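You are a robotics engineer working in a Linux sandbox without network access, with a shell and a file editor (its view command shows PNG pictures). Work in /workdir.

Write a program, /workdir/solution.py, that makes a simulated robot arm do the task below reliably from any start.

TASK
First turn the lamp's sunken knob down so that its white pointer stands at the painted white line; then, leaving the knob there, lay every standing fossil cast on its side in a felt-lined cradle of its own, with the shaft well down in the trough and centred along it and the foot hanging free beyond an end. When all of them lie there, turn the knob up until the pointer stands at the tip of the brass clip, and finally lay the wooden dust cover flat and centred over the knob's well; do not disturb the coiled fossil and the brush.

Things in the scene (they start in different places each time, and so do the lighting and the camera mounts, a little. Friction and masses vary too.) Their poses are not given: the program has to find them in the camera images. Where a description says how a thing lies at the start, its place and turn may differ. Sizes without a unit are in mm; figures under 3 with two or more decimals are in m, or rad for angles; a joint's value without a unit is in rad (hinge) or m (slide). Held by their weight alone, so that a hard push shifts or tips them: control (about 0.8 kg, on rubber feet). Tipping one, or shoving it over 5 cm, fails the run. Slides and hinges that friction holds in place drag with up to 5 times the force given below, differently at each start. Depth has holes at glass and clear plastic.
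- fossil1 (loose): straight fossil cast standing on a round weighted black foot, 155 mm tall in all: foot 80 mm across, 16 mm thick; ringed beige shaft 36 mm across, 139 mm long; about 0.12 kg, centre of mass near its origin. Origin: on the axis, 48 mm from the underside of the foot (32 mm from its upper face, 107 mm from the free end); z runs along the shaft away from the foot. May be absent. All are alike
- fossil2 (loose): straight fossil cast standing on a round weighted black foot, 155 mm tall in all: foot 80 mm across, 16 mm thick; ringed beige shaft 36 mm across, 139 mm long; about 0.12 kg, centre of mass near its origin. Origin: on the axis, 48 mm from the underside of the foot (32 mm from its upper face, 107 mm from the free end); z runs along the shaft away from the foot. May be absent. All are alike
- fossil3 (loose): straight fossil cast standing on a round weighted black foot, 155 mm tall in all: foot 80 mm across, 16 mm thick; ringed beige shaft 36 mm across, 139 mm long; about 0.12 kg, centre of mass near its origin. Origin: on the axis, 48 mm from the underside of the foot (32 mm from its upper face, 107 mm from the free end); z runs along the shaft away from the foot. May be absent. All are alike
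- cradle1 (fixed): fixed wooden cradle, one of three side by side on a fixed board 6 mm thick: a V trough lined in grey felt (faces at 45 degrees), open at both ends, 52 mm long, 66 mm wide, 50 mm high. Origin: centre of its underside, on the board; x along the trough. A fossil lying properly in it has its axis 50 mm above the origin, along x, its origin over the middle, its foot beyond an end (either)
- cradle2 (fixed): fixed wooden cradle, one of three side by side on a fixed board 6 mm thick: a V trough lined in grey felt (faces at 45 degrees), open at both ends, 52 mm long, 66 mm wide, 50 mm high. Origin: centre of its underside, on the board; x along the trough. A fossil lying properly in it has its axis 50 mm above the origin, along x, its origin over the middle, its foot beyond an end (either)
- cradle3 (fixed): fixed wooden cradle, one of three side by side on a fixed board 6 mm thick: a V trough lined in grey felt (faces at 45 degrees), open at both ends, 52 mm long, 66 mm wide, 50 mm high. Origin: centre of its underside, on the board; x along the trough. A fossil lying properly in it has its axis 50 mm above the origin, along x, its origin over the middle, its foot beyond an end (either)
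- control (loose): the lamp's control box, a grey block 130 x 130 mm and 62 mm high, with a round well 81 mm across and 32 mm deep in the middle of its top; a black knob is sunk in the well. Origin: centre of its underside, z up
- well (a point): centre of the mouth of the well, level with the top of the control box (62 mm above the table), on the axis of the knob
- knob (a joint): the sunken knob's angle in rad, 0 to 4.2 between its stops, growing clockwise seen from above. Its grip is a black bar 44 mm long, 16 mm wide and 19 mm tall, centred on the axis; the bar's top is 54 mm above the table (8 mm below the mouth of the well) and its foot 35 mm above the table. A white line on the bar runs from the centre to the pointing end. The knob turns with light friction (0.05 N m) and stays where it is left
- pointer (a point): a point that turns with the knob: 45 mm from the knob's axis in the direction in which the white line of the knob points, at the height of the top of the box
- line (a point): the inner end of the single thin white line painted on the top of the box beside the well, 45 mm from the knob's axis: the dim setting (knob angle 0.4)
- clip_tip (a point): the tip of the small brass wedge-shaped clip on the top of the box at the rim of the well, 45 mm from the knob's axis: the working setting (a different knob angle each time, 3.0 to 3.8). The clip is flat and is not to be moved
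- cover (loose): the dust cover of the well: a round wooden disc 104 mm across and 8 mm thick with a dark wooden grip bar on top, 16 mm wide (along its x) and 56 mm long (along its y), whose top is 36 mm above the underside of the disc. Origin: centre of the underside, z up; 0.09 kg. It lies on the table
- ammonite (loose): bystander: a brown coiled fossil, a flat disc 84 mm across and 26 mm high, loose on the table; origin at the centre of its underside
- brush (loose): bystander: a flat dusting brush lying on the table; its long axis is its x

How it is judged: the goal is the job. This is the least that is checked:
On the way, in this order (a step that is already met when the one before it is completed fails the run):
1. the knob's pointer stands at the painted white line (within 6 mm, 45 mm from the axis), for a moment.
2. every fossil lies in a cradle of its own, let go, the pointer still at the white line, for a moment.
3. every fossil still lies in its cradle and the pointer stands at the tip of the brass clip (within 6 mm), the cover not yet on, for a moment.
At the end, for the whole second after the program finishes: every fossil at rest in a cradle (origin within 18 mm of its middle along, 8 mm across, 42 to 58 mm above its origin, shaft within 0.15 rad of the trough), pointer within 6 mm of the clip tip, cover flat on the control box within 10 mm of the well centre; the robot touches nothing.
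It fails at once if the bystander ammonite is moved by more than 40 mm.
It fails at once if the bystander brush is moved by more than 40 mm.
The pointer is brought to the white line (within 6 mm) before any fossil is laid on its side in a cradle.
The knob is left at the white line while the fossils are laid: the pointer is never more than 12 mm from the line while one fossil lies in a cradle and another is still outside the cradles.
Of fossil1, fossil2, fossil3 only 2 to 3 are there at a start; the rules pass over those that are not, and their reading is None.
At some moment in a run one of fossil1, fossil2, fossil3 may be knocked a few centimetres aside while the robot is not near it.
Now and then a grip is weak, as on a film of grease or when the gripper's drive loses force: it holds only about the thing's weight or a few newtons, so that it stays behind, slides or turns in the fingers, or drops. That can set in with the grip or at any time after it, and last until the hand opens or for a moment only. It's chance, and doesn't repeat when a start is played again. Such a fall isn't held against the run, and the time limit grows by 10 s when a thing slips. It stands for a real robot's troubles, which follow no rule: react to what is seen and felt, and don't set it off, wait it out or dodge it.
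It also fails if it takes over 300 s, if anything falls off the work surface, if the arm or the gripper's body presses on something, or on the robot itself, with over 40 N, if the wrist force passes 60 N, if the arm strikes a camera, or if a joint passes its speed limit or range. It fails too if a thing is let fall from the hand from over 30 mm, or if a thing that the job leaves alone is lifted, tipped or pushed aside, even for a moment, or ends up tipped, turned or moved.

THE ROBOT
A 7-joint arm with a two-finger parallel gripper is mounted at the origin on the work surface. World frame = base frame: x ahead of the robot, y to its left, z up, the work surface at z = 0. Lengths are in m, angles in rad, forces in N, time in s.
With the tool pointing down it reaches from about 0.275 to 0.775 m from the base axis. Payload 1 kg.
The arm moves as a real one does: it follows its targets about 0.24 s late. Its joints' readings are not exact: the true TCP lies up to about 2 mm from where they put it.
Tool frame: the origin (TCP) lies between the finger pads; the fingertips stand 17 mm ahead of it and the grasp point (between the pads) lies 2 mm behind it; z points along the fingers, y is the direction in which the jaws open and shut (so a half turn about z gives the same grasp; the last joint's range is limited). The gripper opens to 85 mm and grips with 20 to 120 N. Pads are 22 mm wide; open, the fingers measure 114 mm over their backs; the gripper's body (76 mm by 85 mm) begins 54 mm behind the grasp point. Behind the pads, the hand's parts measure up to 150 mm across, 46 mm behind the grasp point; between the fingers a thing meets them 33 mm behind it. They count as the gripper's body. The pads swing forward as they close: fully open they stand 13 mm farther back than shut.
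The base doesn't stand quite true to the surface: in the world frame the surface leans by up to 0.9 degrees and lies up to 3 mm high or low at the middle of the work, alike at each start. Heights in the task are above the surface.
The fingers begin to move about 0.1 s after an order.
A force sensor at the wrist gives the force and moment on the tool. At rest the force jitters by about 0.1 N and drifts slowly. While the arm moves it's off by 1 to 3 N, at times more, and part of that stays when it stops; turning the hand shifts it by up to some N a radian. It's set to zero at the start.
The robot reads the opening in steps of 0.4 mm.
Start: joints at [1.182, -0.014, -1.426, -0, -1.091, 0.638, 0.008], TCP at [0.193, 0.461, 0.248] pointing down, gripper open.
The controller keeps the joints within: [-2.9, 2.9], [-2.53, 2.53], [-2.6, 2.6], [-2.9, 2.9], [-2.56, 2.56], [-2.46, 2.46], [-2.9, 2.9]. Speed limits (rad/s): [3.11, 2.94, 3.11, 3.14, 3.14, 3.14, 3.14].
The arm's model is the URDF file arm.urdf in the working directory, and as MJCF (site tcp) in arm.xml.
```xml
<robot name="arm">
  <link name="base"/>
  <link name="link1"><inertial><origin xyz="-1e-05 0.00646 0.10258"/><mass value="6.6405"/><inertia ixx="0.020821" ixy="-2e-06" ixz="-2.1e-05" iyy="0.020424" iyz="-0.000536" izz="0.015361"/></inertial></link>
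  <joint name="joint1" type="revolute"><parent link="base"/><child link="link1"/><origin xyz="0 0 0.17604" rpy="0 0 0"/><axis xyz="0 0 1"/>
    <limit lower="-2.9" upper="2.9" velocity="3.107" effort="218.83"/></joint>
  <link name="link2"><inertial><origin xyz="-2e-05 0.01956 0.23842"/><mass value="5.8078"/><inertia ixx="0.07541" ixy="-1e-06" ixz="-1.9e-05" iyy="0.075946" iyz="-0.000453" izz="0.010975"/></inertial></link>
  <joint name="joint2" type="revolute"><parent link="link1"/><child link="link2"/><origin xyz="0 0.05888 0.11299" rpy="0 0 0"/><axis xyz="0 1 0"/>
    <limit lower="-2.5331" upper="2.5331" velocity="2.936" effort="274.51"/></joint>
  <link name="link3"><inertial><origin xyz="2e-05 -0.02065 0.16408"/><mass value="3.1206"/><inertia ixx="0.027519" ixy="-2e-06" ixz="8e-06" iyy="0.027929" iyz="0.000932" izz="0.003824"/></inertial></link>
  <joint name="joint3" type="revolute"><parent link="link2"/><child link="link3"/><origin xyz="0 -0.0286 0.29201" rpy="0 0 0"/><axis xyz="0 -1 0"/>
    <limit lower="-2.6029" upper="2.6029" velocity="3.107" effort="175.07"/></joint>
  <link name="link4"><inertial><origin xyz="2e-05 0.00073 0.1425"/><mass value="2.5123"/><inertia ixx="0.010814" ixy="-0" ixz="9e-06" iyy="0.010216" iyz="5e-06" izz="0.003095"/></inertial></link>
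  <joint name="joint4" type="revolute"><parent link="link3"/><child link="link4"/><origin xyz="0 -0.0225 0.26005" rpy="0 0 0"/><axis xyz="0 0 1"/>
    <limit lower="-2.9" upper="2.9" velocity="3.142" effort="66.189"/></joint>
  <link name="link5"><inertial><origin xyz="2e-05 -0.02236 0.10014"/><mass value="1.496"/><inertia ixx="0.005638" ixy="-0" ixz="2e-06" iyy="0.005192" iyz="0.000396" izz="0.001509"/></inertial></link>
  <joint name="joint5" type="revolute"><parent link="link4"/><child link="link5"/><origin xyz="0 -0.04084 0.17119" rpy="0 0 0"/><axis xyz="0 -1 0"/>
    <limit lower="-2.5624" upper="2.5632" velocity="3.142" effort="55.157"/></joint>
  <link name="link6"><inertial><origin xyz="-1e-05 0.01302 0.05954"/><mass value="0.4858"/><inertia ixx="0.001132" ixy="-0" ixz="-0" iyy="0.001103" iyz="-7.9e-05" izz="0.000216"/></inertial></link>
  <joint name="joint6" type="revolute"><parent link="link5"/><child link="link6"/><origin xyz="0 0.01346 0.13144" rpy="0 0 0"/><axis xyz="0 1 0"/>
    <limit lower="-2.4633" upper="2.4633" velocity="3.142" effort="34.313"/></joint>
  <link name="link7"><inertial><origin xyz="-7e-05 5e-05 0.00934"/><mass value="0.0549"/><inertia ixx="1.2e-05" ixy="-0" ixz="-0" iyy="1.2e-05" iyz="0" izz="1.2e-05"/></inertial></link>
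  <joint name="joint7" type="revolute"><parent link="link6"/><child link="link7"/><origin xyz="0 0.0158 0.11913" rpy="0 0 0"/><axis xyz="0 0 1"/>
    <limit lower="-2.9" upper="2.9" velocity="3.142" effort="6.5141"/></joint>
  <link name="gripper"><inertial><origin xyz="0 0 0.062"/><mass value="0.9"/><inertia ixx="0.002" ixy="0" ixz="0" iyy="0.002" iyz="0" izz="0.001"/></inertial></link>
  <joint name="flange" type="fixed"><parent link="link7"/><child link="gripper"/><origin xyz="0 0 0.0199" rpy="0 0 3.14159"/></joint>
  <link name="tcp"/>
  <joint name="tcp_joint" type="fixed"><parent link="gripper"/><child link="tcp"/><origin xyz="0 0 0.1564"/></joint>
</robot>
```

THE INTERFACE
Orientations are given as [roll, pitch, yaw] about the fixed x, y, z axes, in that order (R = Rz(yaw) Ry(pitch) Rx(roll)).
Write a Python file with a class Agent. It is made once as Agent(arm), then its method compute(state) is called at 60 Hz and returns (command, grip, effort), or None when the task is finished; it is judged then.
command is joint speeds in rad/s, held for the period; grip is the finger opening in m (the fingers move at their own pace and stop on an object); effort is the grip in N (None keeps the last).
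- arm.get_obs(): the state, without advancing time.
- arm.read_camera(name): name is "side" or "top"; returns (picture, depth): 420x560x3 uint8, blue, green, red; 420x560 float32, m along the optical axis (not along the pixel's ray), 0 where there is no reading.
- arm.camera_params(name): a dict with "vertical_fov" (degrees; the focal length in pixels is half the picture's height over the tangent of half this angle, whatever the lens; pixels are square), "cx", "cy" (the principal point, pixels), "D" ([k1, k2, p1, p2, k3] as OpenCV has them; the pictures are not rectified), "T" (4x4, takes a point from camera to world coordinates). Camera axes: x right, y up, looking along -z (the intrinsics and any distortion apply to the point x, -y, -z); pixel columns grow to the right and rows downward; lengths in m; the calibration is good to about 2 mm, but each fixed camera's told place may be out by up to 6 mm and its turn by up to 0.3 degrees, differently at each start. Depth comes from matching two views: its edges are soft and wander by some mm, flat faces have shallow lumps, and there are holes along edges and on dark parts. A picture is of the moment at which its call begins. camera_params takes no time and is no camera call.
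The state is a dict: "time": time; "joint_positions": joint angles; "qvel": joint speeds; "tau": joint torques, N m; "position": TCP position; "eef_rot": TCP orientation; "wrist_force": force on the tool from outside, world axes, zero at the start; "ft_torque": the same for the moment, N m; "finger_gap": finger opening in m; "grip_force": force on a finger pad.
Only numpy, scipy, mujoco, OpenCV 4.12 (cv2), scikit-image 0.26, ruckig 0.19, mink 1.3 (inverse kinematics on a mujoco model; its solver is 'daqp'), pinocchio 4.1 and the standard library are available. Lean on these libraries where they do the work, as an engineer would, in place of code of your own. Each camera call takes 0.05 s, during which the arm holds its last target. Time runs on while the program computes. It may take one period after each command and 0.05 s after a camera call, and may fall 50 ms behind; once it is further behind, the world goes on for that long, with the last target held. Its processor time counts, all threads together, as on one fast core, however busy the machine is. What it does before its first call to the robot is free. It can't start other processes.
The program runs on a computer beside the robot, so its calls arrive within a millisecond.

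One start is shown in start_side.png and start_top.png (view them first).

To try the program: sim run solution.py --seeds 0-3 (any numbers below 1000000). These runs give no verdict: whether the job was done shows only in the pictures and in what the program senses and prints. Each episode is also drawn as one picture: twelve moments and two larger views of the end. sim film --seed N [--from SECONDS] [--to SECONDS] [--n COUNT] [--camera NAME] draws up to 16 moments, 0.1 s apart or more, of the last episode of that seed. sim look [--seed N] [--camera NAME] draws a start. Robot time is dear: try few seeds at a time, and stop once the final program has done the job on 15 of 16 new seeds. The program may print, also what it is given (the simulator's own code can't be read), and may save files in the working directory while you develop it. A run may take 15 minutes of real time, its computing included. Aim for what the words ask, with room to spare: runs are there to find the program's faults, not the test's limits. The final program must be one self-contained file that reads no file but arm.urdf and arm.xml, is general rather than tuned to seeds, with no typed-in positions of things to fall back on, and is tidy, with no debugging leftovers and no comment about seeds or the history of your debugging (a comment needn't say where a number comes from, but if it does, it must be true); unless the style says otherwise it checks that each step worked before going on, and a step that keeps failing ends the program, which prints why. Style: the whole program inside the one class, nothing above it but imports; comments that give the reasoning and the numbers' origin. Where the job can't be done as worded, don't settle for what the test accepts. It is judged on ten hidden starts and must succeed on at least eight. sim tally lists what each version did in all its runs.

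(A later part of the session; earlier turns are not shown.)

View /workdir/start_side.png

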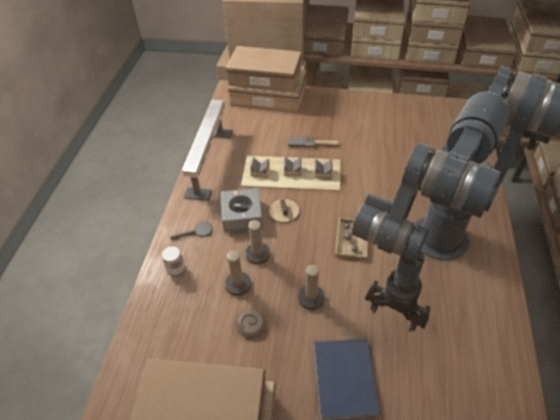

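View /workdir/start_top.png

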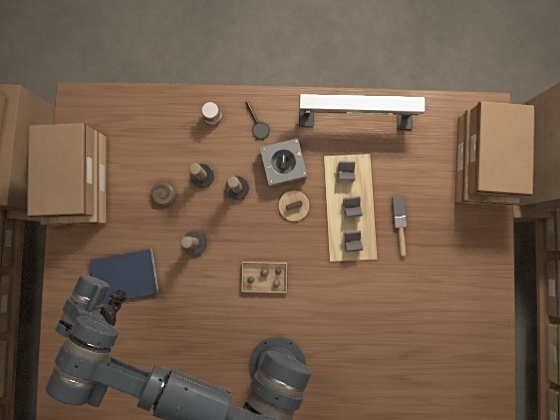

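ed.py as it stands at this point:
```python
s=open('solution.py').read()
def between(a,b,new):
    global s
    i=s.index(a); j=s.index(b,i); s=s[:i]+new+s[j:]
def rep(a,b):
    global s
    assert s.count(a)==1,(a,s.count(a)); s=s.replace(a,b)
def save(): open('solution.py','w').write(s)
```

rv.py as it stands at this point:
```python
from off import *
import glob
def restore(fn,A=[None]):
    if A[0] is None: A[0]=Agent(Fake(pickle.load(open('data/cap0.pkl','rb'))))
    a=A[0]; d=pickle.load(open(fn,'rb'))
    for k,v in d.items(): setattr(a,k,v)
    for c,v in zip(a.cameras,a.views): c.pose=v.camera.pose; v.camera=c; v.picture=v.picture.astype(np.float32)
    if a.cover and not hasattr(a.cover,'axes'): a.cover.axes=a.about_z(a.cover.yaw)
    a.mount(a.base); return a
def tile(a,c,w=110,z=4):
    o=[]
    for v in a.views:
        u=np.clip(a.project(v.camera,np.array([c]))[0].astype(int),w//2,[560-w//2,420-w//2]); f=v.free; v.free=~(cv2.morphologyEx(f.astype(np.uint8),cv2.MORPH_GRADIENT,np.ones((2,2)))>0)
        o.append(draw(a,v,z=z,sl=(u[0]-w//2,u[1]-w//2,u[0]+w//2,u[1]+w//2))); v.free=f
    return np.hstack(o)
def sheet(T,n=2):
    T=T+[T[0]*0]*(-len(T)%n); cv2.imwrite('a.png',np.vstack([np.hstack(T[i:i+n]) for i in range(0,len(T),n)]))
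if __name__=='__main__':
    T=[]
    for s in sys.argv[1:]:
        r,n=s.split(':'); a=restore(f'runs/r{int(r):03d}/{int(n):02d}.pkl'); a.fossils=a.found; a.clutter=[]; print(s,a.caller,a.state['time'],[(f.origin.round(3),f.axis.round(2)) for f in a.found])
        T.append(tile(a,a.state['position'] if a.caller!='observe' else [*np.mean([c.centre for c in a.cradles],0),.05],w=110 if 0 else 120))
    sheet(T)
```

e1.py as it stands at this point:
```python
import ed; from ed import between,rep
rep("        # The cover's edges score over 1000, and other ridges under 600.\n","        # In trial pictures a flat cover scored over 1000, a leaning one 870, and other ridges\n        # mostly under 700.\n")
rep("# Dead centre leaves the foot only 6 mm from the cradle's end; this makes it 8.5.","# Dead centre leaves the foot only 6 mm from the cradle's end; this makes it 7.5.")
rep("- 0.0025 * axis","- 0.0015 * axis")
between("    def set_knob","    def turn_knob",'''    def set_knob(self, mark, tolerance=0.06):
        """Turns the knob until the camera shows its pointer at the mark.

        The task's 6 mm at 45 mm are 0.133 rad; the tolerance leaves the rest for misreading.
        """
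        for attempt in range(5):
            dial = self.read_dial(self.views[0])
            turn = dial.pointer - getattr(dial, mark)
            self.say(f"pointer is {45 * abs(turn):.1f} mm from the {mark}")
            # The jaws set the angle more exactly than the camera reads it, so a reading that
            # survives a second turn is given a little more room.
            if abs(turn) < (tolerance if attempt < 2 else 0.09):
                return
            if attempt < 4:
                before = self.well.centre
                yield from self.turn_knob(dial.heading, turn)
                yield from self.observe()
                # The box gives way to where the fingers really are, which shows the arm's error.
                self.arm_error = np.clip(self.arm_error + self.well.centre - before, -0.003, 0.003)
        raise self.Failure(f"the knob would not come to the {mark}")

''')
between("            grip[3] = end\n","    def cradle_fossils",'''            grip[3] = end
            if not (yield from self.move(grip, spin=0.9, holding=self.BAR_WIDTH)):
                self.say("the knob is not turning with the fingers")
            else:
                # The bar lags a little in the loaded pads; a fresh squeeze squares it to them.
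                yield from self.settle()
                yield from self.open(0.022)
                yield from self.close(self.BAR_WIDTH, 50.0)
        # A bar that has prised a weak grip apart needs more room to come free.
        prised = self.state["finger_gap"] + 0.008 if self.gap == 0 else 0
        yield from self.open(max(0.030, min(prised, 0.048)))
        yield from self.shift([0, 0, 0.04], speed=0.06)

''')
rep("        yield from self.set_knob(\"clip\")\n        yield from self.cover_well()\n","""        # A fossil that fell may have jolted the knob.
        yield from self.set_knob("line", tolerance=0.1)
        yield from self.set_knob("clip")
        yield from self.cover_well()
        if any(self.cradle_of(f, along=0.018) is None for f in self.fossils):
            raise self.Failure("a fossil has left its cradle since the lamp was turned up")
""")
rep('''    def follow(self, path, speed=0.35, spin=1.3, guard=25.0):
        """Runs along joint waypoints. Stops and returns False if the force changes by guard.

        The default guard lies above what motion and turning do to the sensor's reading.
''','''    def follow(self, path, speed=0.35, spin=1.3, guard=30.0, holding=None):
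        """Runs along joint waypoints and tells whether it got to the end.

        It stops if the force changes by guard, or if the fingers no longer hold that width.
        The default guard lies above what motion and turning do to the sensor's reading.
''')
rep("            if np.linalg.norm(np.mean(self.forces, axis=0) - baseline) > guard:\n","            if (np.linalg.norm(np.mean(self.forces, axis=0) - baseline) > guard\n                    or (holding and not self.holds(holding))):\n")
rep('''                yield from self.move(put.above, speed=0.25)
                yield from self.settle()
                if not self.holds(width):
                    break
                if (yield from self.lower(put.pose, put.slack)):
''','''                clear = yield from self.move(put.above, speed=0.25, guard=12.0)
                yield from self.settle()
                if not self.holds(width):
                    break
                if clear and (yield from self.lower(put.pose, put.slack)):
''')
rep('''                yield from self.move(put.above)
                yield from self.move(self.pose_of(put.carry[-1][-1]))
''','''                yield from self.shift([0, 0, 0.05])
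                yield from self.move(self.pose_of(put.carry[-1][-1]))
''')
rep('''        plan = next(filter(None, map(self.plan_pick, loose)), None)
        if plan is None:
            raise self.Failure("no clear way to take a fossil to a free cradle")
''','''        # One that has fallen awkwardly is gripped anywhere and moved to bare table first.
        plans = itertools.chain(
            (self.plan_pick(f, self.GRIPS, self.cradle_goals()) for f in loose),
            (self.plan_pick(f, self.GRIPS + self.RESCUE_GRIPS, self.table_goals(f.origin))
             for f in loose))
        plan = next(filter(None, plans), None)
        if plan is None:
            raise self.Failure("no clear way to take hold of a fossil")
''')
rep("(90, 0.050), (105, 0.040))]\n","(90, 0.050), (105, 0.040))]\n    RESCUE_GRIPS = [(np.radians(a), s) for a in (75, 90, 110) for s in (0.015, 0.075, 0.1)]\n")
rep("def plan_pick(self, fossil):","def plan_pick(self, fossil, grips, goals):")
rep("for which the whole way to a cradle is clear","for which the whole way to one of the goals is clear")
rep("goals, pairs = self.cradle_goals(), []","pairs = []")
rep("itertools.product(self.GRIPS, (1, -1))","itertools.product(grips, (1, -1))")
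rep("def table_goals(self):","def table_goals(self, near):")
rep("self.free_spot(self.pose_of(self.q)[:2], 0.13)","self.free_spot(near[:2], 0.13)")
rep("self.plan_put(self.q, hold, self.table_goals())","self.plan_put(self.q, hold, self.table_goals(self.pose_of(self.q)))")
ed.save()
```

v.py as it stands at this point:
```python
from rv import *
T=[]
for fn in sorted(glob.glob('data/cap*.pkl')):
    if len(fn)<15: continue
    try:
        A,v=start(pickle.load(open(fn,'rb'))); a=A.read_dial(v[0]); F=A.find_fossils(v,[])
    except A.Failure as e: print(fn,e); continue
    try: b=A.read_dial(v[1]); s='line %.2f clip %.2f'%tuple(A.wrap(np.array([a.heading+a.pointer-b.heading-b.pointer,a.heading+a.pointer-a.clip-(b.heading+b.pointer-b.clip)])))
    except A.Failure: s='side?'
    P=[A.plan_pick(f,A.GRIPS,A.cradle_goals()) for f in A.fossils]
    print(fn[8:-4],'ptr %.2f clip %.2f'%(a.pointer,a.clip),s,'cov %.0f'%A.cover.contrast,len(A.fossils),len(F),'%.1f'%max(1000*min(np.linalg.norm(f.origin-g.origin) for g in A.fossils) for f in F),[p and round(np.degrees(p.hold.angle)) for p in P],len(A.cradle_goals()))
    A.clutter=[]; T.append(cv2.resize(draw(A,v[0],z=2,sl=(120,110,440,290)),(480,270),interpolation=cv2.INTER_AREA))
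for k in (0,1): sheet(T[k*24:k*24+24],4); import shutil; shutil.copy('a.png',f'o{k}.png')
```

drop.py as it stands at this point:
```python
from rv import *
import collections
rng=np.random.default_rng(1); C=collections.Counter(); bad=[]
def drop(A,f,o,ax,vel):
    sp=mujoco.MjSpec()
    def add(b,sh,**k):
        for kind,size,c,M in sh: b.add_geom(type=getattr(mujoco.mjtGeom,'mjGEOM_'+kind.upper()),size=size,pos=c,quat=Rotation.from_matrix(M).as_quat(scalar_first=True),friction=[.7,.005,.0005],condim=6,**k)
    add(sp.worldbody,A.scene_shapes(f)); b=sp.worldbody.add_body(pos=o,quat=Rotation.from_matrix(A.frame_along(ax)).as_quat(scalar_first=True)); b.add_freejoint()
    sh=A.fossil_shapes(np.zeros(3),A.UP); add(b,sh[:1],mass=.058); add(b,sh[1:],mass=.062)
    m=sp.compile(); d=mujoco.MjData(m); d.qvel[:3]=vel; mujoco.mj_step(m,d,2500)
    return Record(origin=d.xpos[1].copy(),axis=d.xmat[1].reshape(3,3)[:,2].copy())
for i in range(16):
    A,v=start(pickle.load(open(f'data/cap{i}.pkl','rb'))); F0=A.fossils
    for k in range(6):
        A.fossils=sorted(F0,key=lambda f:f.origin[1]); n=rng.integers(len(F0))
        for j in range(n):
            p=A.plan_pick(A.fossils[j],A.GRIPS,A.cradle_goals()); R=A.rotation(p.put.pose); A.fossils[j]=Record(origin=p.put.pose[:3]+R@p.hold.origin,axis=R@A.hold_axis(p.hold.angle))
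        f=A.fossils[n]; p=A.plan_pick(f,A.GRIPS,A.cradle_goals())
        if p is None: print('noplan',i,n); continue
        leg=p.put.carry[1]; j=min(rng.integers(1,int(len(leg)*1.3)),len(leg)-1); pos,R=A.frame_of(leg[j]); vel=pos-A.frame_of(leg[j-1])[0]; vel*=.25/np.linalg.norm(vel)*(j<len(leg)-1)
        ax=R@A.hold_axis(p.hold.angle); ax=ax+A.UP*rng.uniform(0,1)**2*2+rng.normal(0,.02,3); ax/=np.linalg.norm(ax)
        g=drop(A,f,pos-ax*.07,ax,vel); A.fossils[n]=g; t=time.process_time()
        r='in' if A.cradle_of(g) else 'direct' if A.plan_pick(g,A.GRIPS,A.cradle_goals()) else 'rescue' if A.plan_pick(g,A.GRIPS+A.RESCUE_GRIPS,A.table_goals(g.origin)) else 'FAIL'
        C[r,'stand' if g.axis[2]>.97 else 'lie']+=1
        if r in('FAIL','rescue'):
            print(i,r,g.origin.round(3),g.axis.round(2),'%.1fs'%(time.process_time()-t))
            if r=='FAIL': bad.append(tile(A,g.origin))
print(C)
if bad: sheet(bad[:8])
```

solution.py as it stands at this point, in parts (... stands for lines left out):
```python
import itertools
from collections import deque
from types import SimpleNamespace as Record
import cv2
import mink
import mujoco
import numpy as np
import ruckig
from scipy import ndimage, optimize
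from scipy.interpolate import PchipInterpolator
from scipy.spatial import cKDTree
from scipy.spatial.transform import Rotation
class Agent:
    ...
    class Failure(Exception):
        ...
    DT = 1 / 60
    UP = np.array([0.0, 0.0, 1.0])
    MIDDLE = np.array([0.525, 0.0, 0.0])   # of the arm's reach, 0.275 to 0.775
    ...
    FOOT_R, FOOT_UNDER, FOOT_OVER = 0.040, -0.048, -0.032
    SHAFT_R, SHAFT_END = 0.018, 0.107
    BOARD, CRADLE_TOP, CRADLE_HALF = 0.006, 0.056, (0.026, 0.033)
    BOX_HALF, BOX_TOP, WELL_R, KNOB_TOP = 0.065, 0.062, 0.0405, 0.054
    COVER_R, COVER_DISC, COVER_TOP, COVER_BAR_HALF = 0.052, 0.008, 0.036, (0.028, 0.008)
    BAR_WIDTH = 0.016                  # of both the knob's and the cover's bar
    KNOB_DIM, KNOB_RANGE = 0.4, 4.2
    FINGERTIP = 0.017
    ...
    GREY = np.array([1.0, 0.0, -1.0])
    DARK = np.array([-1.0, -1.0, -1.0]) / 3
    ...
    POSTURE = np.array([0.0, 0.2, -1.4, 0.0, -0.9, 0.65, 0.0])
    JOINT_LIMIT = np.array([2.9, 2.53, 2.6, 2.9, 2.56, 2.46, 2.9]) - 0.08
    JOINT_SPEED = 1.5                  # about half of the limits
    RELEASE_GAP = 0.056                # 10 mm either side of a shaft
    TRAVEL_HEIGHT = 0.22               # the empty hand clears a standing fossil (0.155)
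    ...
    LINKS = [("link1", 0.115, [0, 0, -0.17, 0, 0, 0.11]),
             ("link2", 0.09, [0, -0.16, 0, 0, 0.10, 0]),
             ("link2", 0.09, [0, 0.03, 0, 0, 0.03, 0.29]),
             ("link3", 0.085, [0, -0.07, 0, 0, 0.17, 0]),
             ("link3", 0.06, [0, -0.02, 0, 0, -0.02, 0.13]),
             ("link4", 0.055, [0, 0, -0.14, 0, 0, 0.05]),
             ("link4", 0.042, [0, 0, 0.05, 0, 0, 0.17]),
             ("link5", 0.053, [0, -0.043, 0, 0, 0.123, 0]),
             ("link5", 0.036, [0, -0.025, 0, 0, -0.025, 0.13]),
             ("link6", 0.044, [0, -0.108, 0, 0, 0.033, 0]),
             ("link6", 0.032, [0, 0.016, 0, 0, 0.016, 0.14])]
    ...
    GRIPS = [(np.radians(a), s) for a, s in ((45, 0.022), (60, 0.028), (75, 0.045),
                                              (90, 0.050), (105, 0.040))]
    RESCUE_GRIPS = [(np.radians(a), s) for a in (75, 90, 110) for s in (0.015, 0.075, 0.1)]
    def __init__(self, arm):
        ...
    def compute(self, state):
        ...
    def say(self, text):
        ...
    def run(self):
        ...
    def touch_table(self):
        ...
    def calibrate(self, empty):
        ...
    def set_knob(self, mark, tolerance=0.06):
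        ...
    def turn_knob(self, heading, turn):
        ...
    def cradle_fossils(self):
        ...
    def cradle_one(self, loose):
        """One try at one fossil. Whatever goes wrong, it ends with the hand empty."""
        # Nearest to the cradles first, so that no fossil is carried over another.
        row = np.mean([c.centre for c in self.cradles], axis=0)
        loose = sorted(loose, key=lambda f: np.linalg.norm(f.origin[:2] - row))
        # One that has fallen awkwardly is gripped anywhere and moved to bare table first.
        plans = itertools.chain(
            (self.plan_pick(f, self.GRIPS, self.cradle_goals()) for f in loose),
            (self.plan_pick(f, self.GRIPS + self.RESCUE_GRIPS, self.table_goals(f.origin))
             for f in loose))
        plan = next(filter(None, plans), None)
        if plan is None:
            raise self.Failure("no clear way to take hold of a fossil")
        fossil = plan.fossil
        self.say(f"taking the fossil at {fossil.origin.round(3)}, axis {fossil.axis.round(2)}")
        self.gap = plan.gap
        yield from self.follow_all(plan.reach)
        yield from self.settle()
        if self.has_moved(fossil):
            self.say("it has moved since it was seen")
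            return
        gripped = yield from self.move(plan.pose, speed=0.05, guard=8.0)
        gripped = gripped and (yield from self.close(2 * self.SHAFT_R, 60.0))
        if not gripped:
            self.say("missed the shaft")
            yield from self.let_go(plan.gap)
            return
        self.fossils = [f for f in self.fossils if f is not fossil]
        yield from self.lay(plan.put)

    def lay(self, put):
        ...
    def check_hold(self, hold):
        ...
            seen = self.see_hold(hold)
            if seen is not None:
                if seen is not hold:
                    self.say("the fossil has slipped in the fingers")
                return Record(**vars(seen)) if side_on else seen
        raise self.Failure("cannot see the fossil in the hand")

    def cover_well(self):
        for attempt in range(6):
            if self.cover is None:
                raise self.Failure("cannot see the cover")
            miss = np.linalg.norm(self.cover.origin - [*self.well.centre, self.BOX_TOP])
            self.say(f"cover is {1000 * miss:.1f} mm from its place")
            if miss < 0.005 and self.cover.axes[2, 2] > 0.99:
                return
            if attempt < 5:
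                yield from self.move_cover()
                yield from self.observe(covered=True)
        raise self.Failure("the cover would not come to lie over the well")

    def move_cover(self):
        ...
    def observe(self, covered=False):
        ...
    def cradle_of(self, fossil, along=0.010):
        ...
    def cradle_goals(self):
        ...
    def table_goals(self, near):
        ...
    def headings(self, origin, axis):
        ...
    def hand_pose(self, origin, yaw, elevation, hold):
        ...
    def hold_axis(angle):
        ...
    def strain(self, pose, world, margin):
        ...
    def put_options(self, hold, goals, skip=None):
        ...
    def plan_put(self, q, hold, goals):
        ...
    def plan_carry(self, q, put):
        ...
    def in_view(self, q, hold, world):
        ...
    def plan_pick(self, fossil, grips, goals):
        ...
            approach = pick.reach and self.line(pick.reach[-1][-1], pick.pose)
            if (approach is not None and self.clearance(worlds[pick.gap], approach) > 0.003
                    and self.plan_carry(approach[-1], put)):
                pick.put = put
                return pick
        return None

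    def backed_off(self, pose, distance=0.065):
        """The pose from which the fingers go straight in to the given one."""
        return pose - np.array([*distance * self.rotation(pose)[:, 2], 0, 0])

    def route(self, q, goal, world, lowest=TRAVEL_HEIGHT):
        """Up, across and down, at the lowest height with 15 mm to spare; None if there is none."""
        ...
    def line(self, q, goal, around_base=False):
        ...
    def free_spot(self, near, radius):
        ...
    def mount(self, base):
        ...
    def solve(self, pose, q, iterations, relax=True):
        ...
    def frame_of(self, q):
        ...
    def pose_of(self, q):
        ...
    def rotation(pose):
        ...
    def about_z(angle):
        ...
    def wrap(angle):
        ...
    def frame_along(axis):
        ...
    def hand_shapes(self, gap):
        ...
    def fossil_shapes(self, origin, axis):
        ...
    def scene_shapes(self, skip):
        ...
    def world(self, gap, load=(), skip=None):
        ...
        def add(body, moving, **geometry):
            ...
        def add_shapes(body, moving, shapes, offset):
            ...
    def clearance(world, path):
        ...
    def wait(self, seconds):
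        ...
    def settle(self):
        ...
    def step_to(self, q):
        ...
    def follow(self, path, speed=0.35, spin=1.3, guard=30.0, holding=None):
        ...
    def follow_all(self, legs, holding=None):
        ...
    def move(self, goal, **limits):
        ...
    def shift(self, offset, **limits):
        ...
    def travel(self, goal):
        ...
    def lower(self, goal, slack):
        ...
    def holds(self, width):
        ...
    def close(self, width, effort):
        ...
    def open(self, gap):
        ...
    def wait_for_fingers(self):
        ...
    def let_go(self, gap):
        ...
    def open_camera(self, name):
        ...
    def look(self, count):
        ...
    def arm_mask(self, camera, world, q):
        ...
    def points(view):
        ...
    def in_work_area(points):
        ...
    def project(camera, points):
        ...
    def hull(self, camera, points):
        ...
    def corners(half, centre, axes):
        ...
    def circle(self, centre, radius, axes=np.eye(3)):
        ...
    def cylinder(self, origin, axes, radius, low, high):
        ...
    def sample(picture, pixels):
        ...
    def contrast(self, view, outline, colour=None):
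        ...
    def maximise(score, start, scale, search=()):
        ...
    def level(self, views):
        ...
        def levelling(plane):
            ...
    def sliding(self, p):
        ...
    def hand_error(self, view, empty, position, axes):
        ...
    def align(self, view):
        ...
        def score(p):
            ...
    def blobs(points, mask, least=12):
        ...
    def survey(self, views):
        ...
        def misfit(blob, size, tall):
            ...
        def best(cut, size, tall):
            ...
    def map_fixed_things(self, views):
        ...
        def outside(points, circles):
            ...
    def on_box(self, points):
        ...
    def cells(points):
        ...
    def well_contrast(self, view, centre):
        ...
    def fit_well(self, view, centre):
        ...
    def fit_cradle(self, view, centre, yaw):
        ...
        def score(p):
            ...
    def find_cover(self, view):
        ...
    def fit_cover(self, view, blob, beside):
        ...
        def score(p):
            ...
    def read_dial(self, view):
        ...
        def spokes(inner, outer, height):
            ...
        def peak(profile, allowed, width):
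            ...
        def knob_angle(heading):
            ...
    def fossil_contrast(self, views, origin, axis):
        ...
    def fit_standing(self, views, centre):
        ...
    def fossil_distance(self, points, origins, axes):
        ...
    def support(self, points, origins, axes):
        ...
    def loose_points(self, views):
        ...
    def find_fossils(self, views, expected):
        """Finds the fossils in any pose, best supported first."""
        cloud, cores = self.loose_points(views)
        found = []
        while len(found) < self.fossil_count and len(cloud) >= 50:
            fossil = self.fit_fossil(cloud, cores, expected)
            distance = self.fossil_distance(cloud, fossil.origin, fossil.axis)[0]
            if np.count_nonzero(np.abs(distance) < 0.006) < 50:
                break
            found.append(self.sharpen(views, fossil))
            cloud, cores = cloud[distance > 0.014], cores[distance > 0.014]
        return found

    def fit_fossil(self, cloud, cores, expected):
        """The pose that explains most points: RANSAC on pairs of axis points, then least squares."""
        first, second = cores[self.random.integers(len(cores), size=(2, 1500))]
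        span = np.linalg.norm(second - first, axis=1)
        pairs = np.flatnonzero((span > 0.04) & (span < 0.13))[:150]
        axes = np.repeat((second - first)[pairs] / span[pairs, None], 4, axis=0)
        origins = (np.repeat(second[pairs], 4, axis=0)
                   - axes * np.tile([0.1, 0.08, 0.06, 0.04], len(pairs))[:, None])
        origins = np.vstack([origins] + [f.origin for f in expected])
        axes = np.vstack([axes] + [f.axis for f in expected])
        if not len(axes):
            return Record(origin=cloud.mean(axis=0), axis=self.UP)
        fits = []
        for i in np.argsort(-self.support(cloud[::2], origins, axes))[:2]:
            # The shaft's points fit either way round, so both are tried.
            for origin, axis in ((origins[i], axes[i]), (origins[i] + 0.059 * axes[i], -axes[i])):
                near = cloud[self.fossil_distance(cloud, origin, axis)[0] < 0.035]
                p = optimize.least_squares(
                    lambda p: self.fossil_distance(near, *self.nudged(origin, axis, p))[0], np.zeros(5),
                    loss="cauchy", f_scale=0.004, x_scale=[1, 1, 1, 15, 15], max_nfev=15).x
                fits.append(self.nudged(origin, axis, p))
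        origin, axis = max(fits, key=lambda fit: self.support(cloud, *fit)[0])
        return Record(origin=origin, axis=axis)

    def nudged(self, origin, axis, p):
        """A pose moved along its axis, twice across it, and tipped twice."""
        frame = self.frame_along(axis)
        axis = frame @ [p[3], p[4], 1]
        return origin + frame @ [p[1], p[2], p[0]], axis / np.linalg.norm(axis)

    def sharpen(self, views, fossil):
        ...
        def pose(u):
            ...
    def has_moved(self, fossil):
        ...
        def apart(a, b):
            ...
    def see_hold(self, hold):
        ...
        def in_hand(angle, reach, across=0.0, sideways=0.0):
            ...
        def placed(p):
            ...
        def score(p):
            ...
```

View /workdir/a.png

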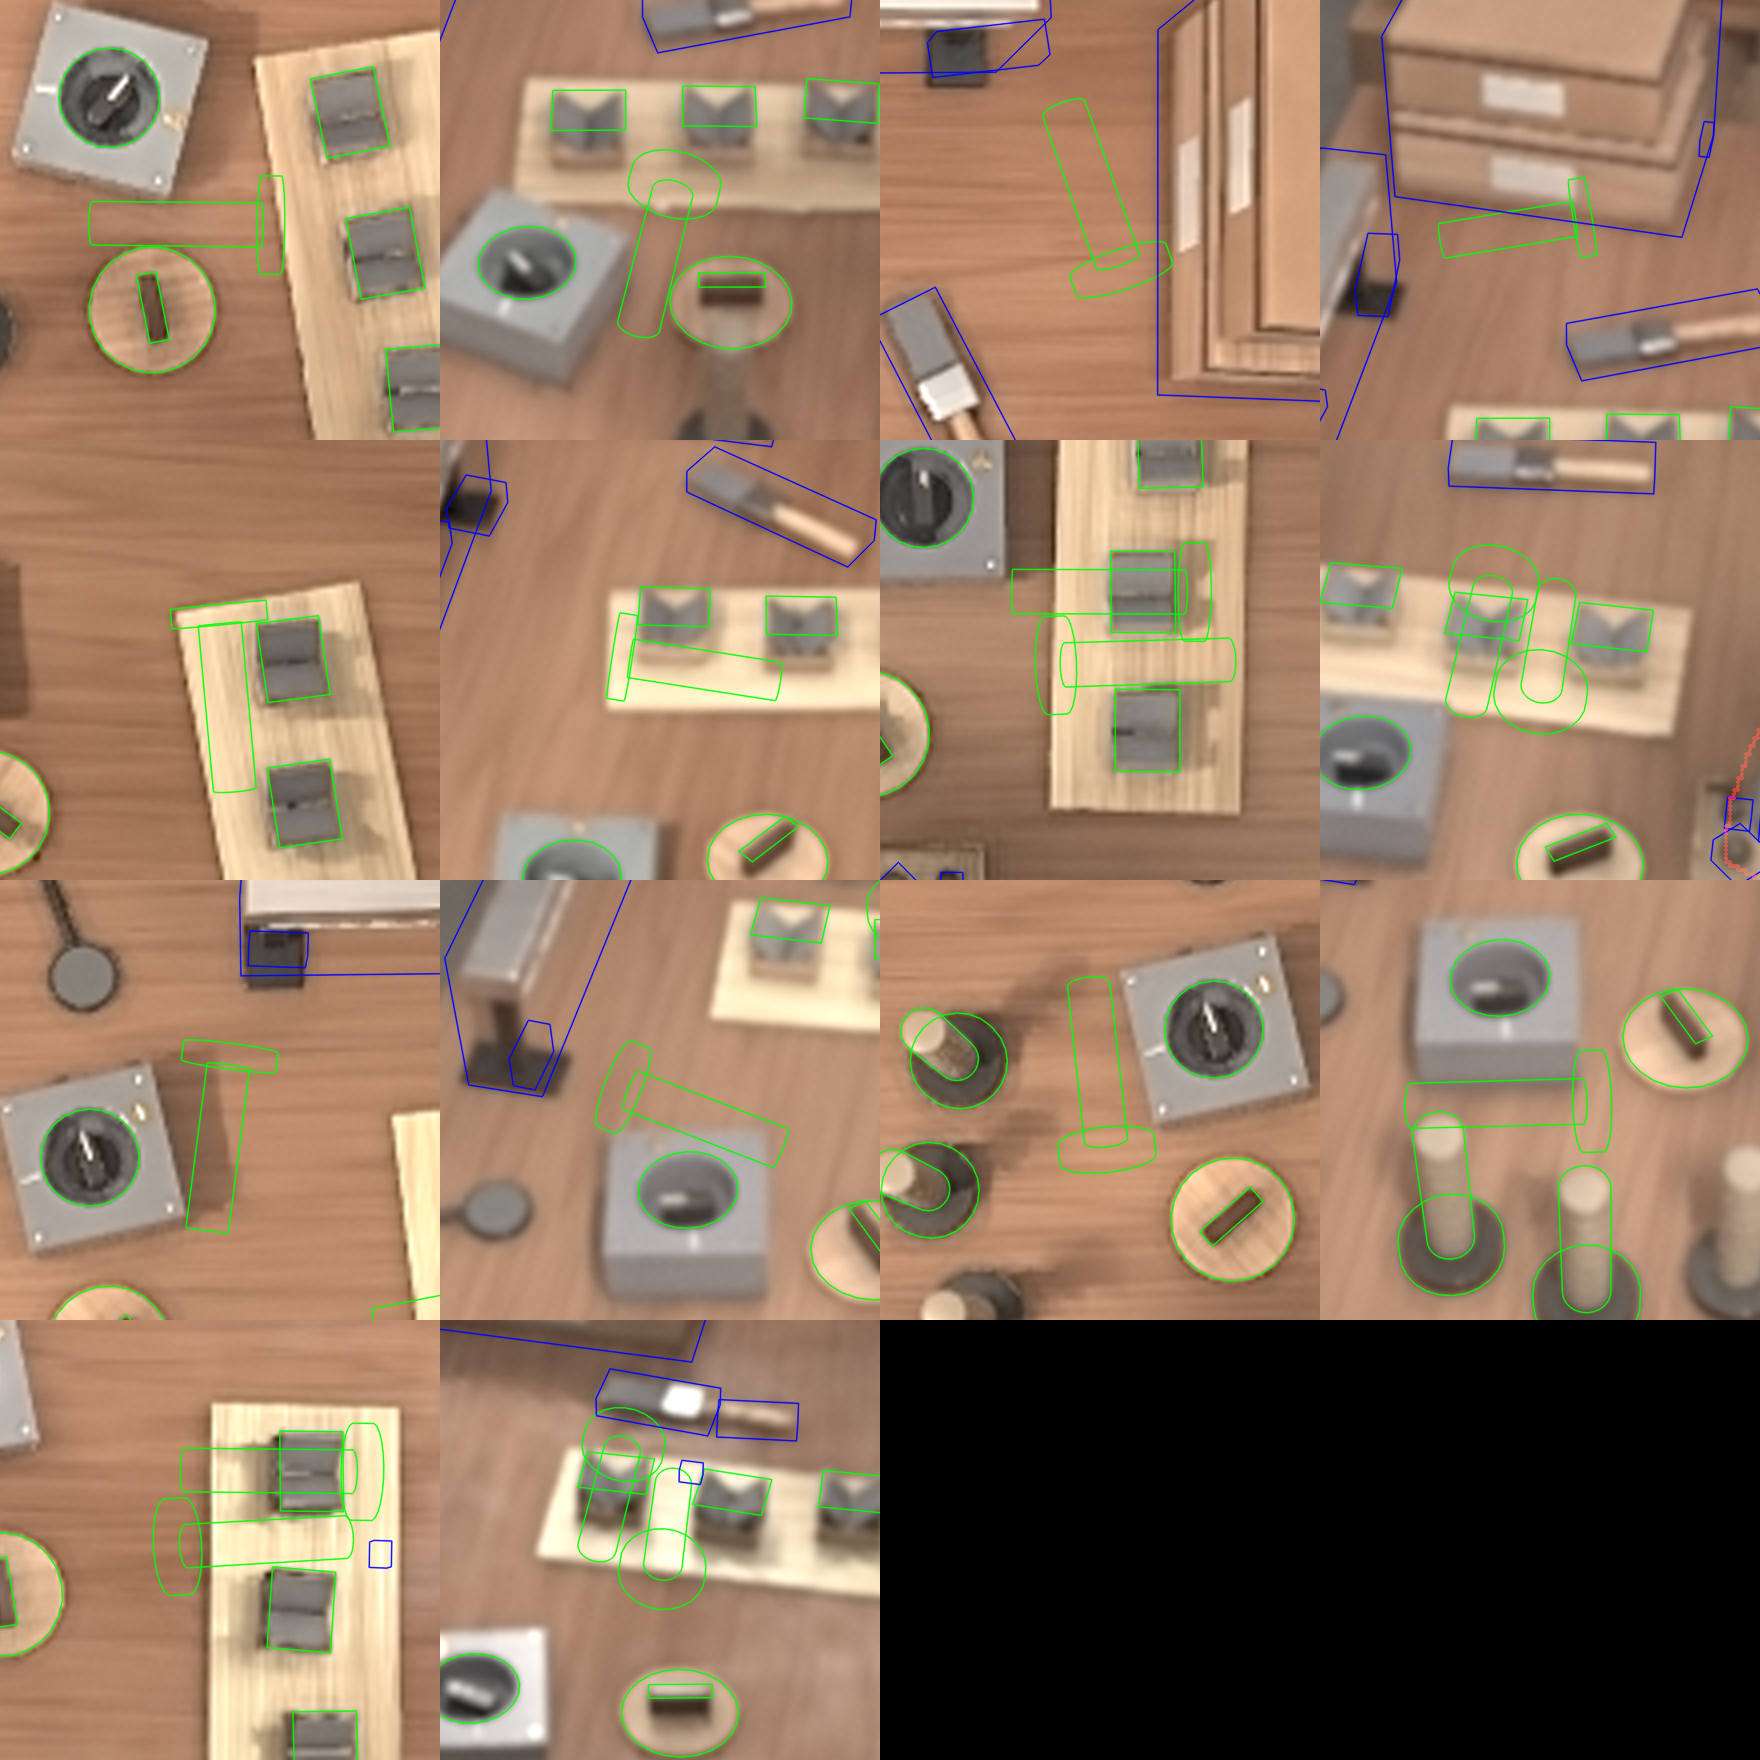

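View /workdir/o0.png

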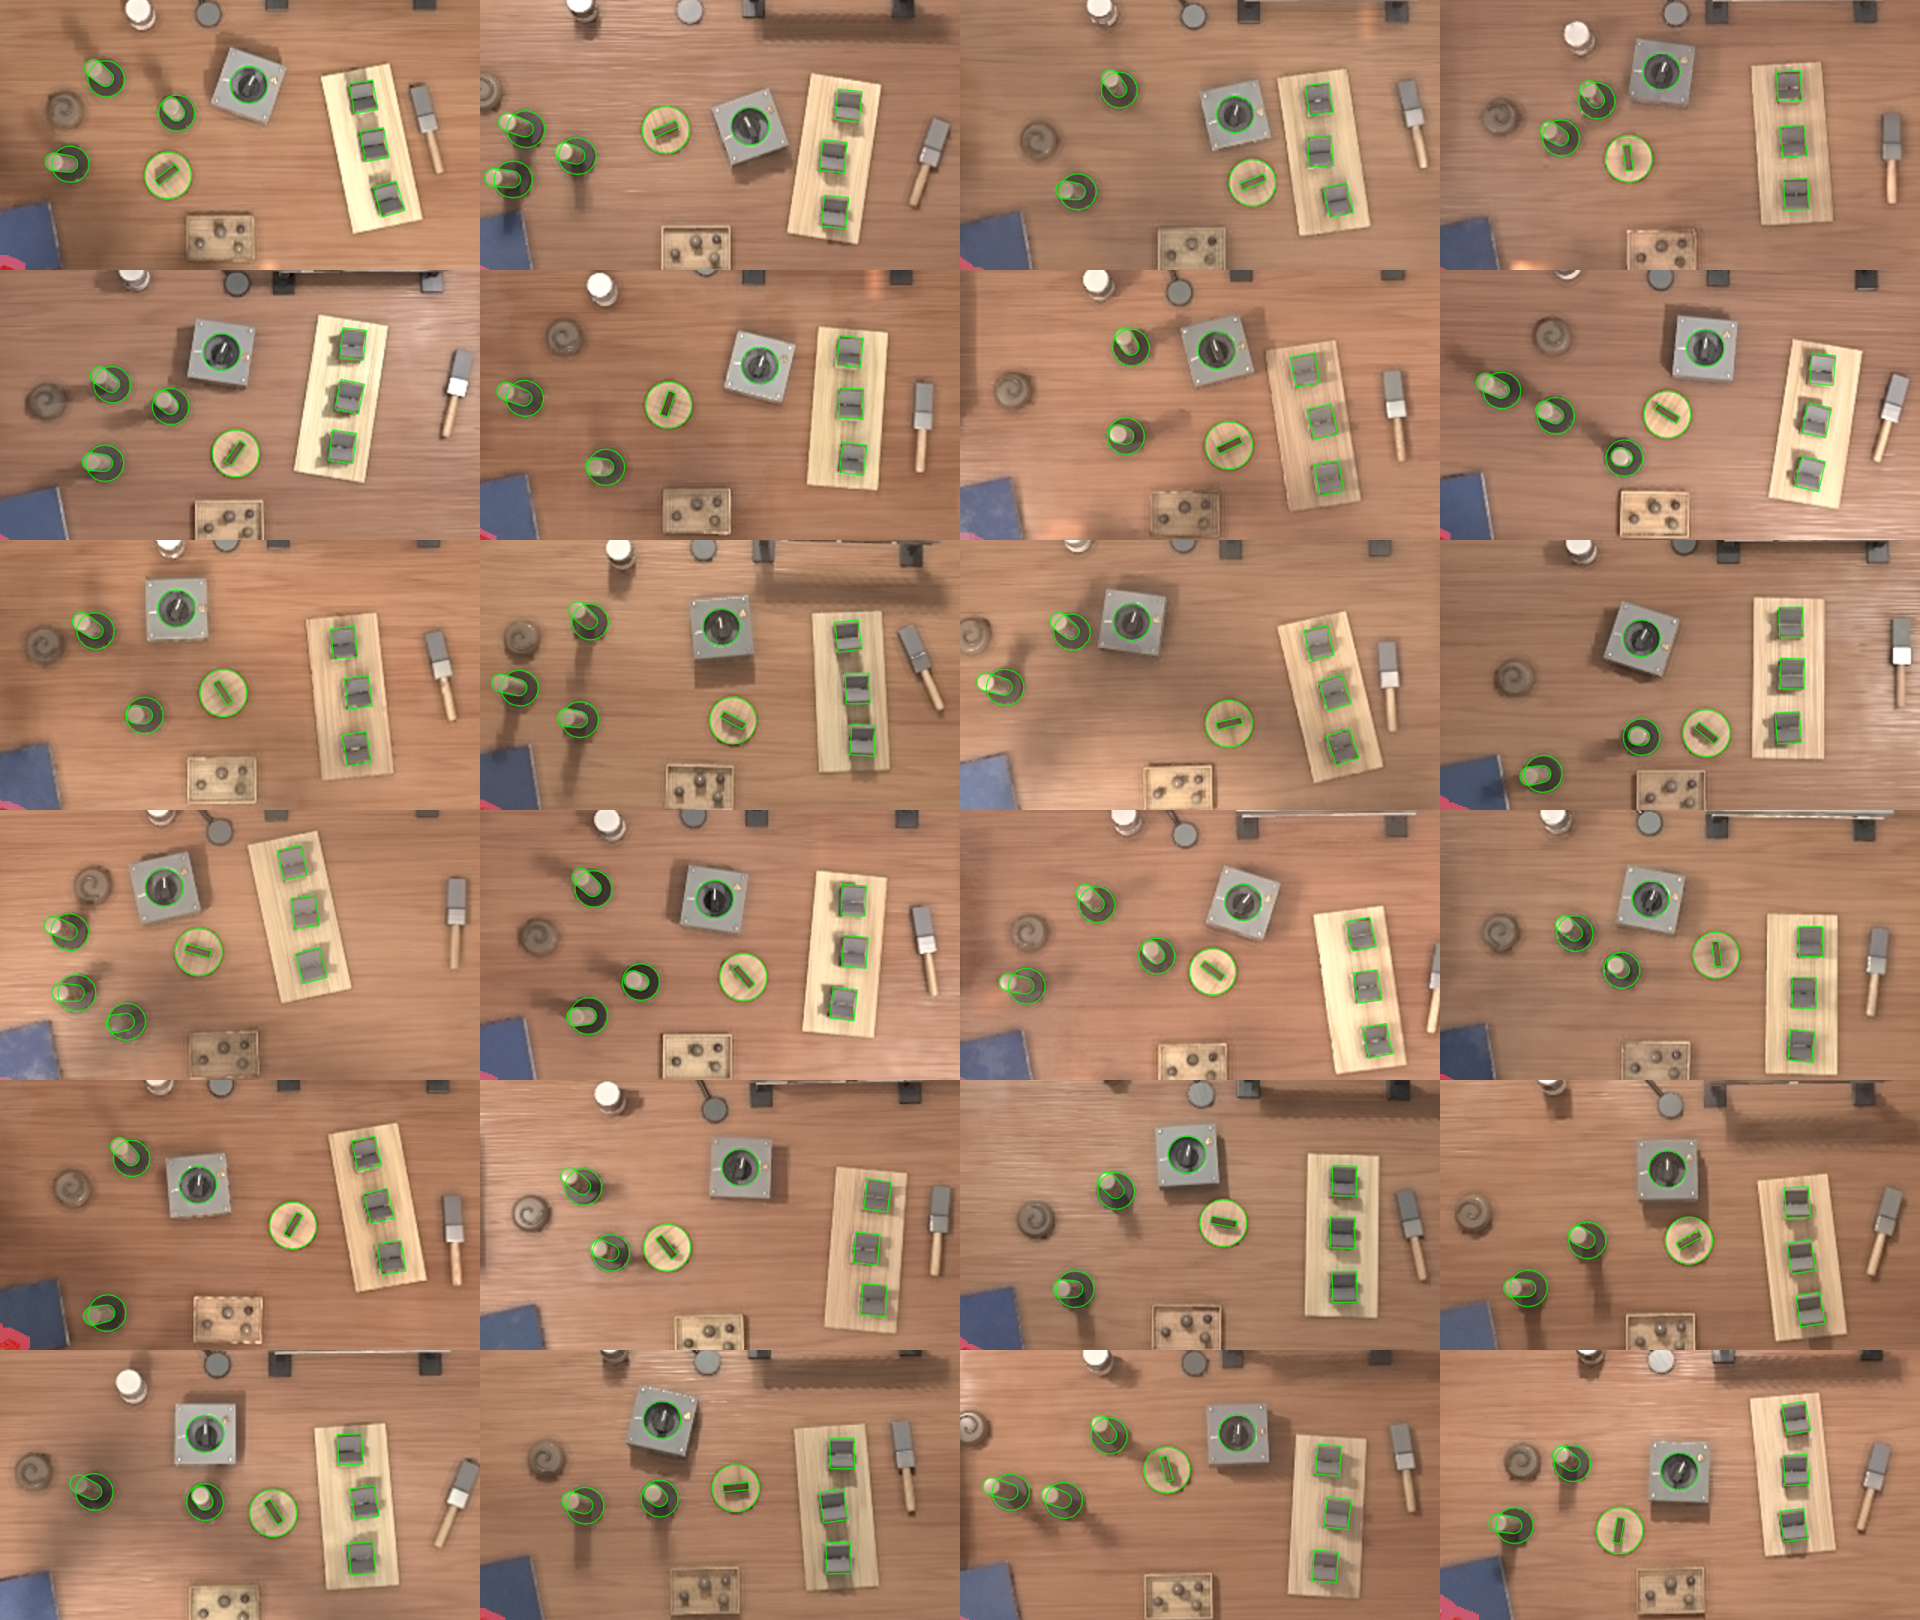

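```bash
cd /workdir; cat > e1.py <<'E'
import ed; from ed import between,rep
between("        # One that has fallen awkwardly","        fossil = plan.fossil",'''        plan = next(filter(None, map(self.plan_pick, loose)), None)
        if plan is None:
            rescue = next(filter(None, map(self.plan_rescue, loose)), None)
            if rescue is None:
                raise self.Failure("no clear way to take hold of a fossil")
            yield from self.rescue(rescue)
            return
''')
rep("    RESCUE_GRIPS = [(np.radians(a), s) for a in (75, 90, 110) for s in (0.015, 0.075, 0.1)]\n","")
rep("def plan_pick(self, fossil, grips, goals):","def plan_pick(self, fossil):")
rep("for which the whole way to one of the goals is clear","for which the whole way to a cradle is clear")
rep("        pairs = []\n","        goals, pairs = self.cradle_goals(), []\n")
rep("itertools.product(grips, (1, -1))","itertools.product(self.GRIPS, (1, -1))")
rep("def table_goals(self, near):","def table_goals(self):")
rep("self.free_spot(near[:2], 0.13)","self.free_spot(self.pose_of(self.q)[:2], 0.13)")
rep("self.table_goals(self.pose_of(self.q))","self.table_goals()")
rep("    def cover_well",'''    def rescue(self, plan):
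        """Moves a fallen fossil whose shaft is hemmed in to bare table, by the rim of its foot."""
        self.say("moving a fallen fossil into the open")
        width = self.FOOT_OVER - self.FOOT_UNDER
        self.gap = plan.gap
        yield from self.follow_all(plan.reach)
        yield from self.settle()
        yield from self.move(plan.grip, speed=0.03, guard=6.0)
        if (yield from self.close(width, 80.0)):
            yield from self.follow_all(plan.carry, holding=width)
            yield from self.settle()
            if not self.holds(width):
                self.say("the fossil has slipped out of the hand")
                return
            yield from self.lower(plan.goal, 0.008)
        yield from self.let_go(plan.gap)

    def cover_well''')
rep("    def backed_off",'''    def plan_rescue(self, fossil):
        """A pinch from above on the foot of a lying fossil, and a way to bare table, or None."""
        if abs(fossil.axis[2]) > 0.6:
            return None
        gap, middle = 0.036, (self.FOOT_UNDER + self.FOOT_OVER) / 2
        # With the TCP at the top of the rim the fingertips stop 5 mm above the shaft.
        rim = self.UP - fossil.axis[2] * fossil.axis
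        top = fossil.origin + middle * fossil.axis + self.FOOT_R * rim / np.linalg.norm(rim)
        yaw = np.arctan2(fossil.axis[0], -fossil.axis[1])
        yaw += np.pi * np.round((np.arctan2(top[1], top[0]) - yaw) / np.pi)
        grip = np.array([*top, yaw, 0.0])
        # The flat pads square the foot, which levels the shaft along the jaws.
        axis = np.array([0, np.sign(fossil.axis @ self.rotation(grip)[:, 1]), 0])
        hand = self.world(gap, skip=fossil)
        load = self.world(gap, self.fossil_shapes(self.FOOT_R * self.UP - middle * axis, axis), fossil)
        reach = self.route(self.q, self.backed_off(grip, 0.04), hand)
        approach = reach and self.line(reach[-1][-1], grip)
        if approach is None or self.clearance(hand, approach) < 0.002:
            return None
        spot = self.free_spot(top[:2], 0.13)
        for turn in (0, 0.8, -0.8, 1.5, -1.5):
            goal = np.array([*spot, 2 * self.FOOT_R, yaw + turn, 0.0])
            goal[:3] -= 0.07 * self.rotation(goal) @ axis
            carry = self.route(approach[-1], goal + [0, 0, 0.03, 0, 0], load, lowest=0.16)
            if carry:
                return Record(gap=gap, grip=grip, reach=reach, carry=carry, goal=goal)
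        return None

    def backed_off''')
between("            fossil = self.fit_fossil(cloud","    def fit_fossil",'''            # Depth tells the two ends apart poorly, so colour has a say in which is the foot.
            fits = [self.sharpen(views, fit) for fit in self.fit_fossil(cloud, cores, expected)
                    if self.support(cloud, fit.origin, fit.axis)[0] > 45]
            if not fits:
                break
            fossil = max(fits, key=lambda f: (self.fossil_contrast(views, f.origin, f.axis)
                                              + self.support(cloud, f.origin, f.axis)[0]))
            found.append(fossil)
            rest = self.fossil_distance(cloud, fossil.origin, fossil.axis)[0] > 0.016
            cloud, cores = cloud[rest], cores[rest]
        return found

''')
rep('"""The pose that explains most points: RANSAC on pairs of axis points, then least squares."""','"""The pose that explains most points and its reverse: RANSAC, then least squares."""')
rep("            return Record(origin=cloud.mean(axis=0), axis=self.UP)","            return []")
between("        fits = []\n        for i in np.argsort","    def nudged",'''
        def polished(origin, axis):
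            near = cloud[self.fossil_distance(cloud, origin, axis)[0] < 0.035]
            p = optimize.least_squares(
                lambda p: self.fossil_distance(near, *self.nudged(origin, axis, p))[0], np.zeros(5),
                loss="cauchy", f_scale=0.004, x_scale=[1, 1, 1, 15, 15], max_nfev=15).x
            return self.nudged(origin, axis, p)

        leaders = np.argsort(-self.support(cloud[::2], origins, axes))[:3]
        origin, axis = max((polished(origins[i], axes[i]) for i in leaders),
                           key=lambda fit: self.support(cloud, *fit)[0])
        reverse = polished(origin + (self.SHAFT_END + self.FOOT_UNDER) * axis, -axis)
        return [Record(origin=origin, axis=axis), Record(origin=reverse[0], axis=reverse[1])]

''')
ed.save()
E
python3 e1.py; sed -i "s/,A.GRIPS,A.cradle_goals())/)/g; s/A.plan_pick(g,A.GRIPS+A.RESCUE_GRIPS,A.table_goals(g.origin))/A.plan_rescue(g)/" drop.py; cat > v.py <<'E'
from rv import *
o=[]
for fn in sorted(glob.glob('data/cap*.pkl')):
    A,v=start(pickle.load(open(fn,'rb')))
    for e in ([],A.fossils):
        F=A.find_fossils(v,e); m=max(1000*min(np.linalg.norm(f.origin-g.origin) for g in F) for f in A.fossils)
        if m>1.5 or len(F)!=len(A.fossils): print(fn,len(e),m,[(f.origin.round(3),f.axis.round(2)) for f in F])
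for fn in sorted(glob.glob('runs/r*/*.pkl')):
    a=restore(fn)
    if a.caller=='see_hold' or 'r000' in fn: continue
    t=time.process_time(); F=a.find_fossils(a.views,a.expected); o.append(time.process_time()-t)
    m=max(1000*min(np.linalg.norm(f.origin-g.origin) for g in F) for f in a.found)
    if m>5 or len(F)!=len(a.found): print(fn,a.caller,m,[(f.origin.round(3),f.axis.round(2)) for f in F],[(f.origin.round(3),f.axis.round(2)) for f in a.found])
print(np.mean(o),max(o))
E
export OMP_NUM_THREADS=1 OPENBLAS_NUM_THREADS=1; python3 drop.py > drop.out & python3 v.py; wait; cat drop.out
```

```text
data/cap11635018.pkl 0 92.61320870970971 [(array([0.452, 0.45 , 0.032]), array([ 0.98, -0.2 , -0.06])), (array([0.49 , 0.312, 0.048]), array([0., 0., 1.])), (array([0.533, 0.429, 0.139]), array([-0.97,  0.26, -0.01]))]
data/cap12183724.pkl 0 100.54787750180749 [(array([0.556, 0.258, 0.033]), array([ 0.71, -0.7 , -0.08])), (array([0.555, 0.248, 0.134]), array([ 0.73, -0.69,  0.01]))]
data/cap3764255.pkl 0 90.59822310288111 [(array([0.52 , 0.269, 0.048]), array([0., 0., 1.])), (array([0.493, 0.149, 0.036]), array([ 0.99, -0.  , -0.11])), (array([0.492, 0.148, 0.131]), array([1.  , 0.02, 0.02]))]
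runs/r005/08.pkl observe 5.899429893743959 [(array([ 0.342, -0.255,  0.056]), array([-0.17, -0.99,  0.  ])), (array([ 0.569, -0.29 ,  0.056]), array([0.15, 0.99, 0.  ]))] [(array([ 0.347, -0.256,  0.053]), array([-0.15, -0.99,  0.  ])), (array([ 0.568, -0.289,  0.055]), array([ 0.19,  0.98, -0.06]))]
runs/r005/09.pkl observe 14.06218631355756 [(array([ 0.342, -0.255,  0.056]), array([-0.17, -0.99,  0.  ])), (array([ 0.569, -0.29 ,  0.056]), array([0.15, 0.99, 0.  ]))] [(array([ 0.346, -0.267,  0.049]), array([-0.16, -0.99,  0.01])), (array([ 0.568, -0.289,  0.055]), array([ 0.18,  0.98, -0.05]))]
runs/r007/08.pkl observe 5.981628873853142 [(array([ 0.642, -0.174,  0.056]), array([-0.16,  0.99,  0.  ])), (array([ 0.419, -0.216,  0.056]), array([ 0.24, -0.97,  0.  ]))] [(array([ 0.643, -0.175,  0.051]), array([-0.15,  0.99, -0.07])), (array([ 0.419, -0.219,  0.051]), array([ 0.2 , -0.98,  0.04]))]
runs/r007/09.pkl observe 6.576255113726128 [(array([ 0.642, -0.174,  0.056]), array([-0.16,  0.99,  0.  ])), (array([ 0.419, -0.216,  0.056]), array([ 0.24, -0.97,  0.  ]))] [(array([ 0.643, -0.175,  0.053]), array([-0.15,  0.99, -0.07])), (array([ 0.42 , -0.22 ,  0.051]), array([ 0.22, -0.97,  0.07]))]
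runs/r011/04.pkl has_moved 61.705085361010134 [(array([0.319, 0.294, 0.108]), array([-0.01,  0.09, -1.  ])), (array([0.591, 0.22 , 0.032]), array([-0.99,  0.  , -0.13]))] [(array([0.311, 0.305, 0.048]), array([0., 0., 1.])), (array([0.591, 0.22 , 0.032]), array([-0.99,  0.  , -0.13]))]
0.30657761946268636 0.4454834200000022
0 rescue [ 0.556 -0.086  0.034] [ 0.03  0.99 -0.16] 0.1s
0 FAIL [ 0.682 -0.529  0.034] [ 0.96  0.24 -0.16] 0.1s
2 rescue [ 0.597 -0.2    0.034] [-0.98 -0.12 -0.16] 0.3s
3 rescue [ 0.461 -0.077  0.034] [-0.99 -0.07 -0.16] 0.1s
3 FAIL [ 0.485 -0.123  0.034] [ 0.03 -0.99 -0.16] 0.2s
4 rescue [ 0.48  -0.073  0.037] [-0.12  0.99 -0.1 ] 0.1s
5 rescue [ 0.31  -0.179  0.034] [ 0.81 -0.57 -0.16] 0.1s
8 rescue [ 0.707 -0.031  0.034] [-0.98  0.16 -0.16] 0.1s
8 rescue [0.604 0.177 0.034] [ 0.98  0.11 -0.16] 0.1s
10 rescue [ 0.637 -0.043  0.034] [ 0.11 -0.98 -0.16] 0.2s
11 rescue [ 0.668 -0.341  0.034] [ 0.73 -0.66 -0.16] 0.1s
12 rescue [ 0.574 -0.149  0.034] [-0.21  0.96 -0.16] 0.1s
12 FAIL [ 0.529 -0.253  0.034] [ 0.07 -0.99 -0.16] 0.2s
14 rescue [ 0.587 -0.148  0.034] [ 0.   -0.99 -0.16] 0.3s
15 rescue [ 0.589 -0.14   0.048] [ 0.4  -0.9   0.17] 0.1s
15 rescue [ 0.624 -0.395  0.034] [-0.96 -0.24 -0.16] 0.1s
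Counter({('direct', 'lie'): 42, ('direct', 'stand'): 29, ('rescue', 'lie'): 13, ('in', 'lie'): 9, ('FAIL', 'lie'): 3})
```

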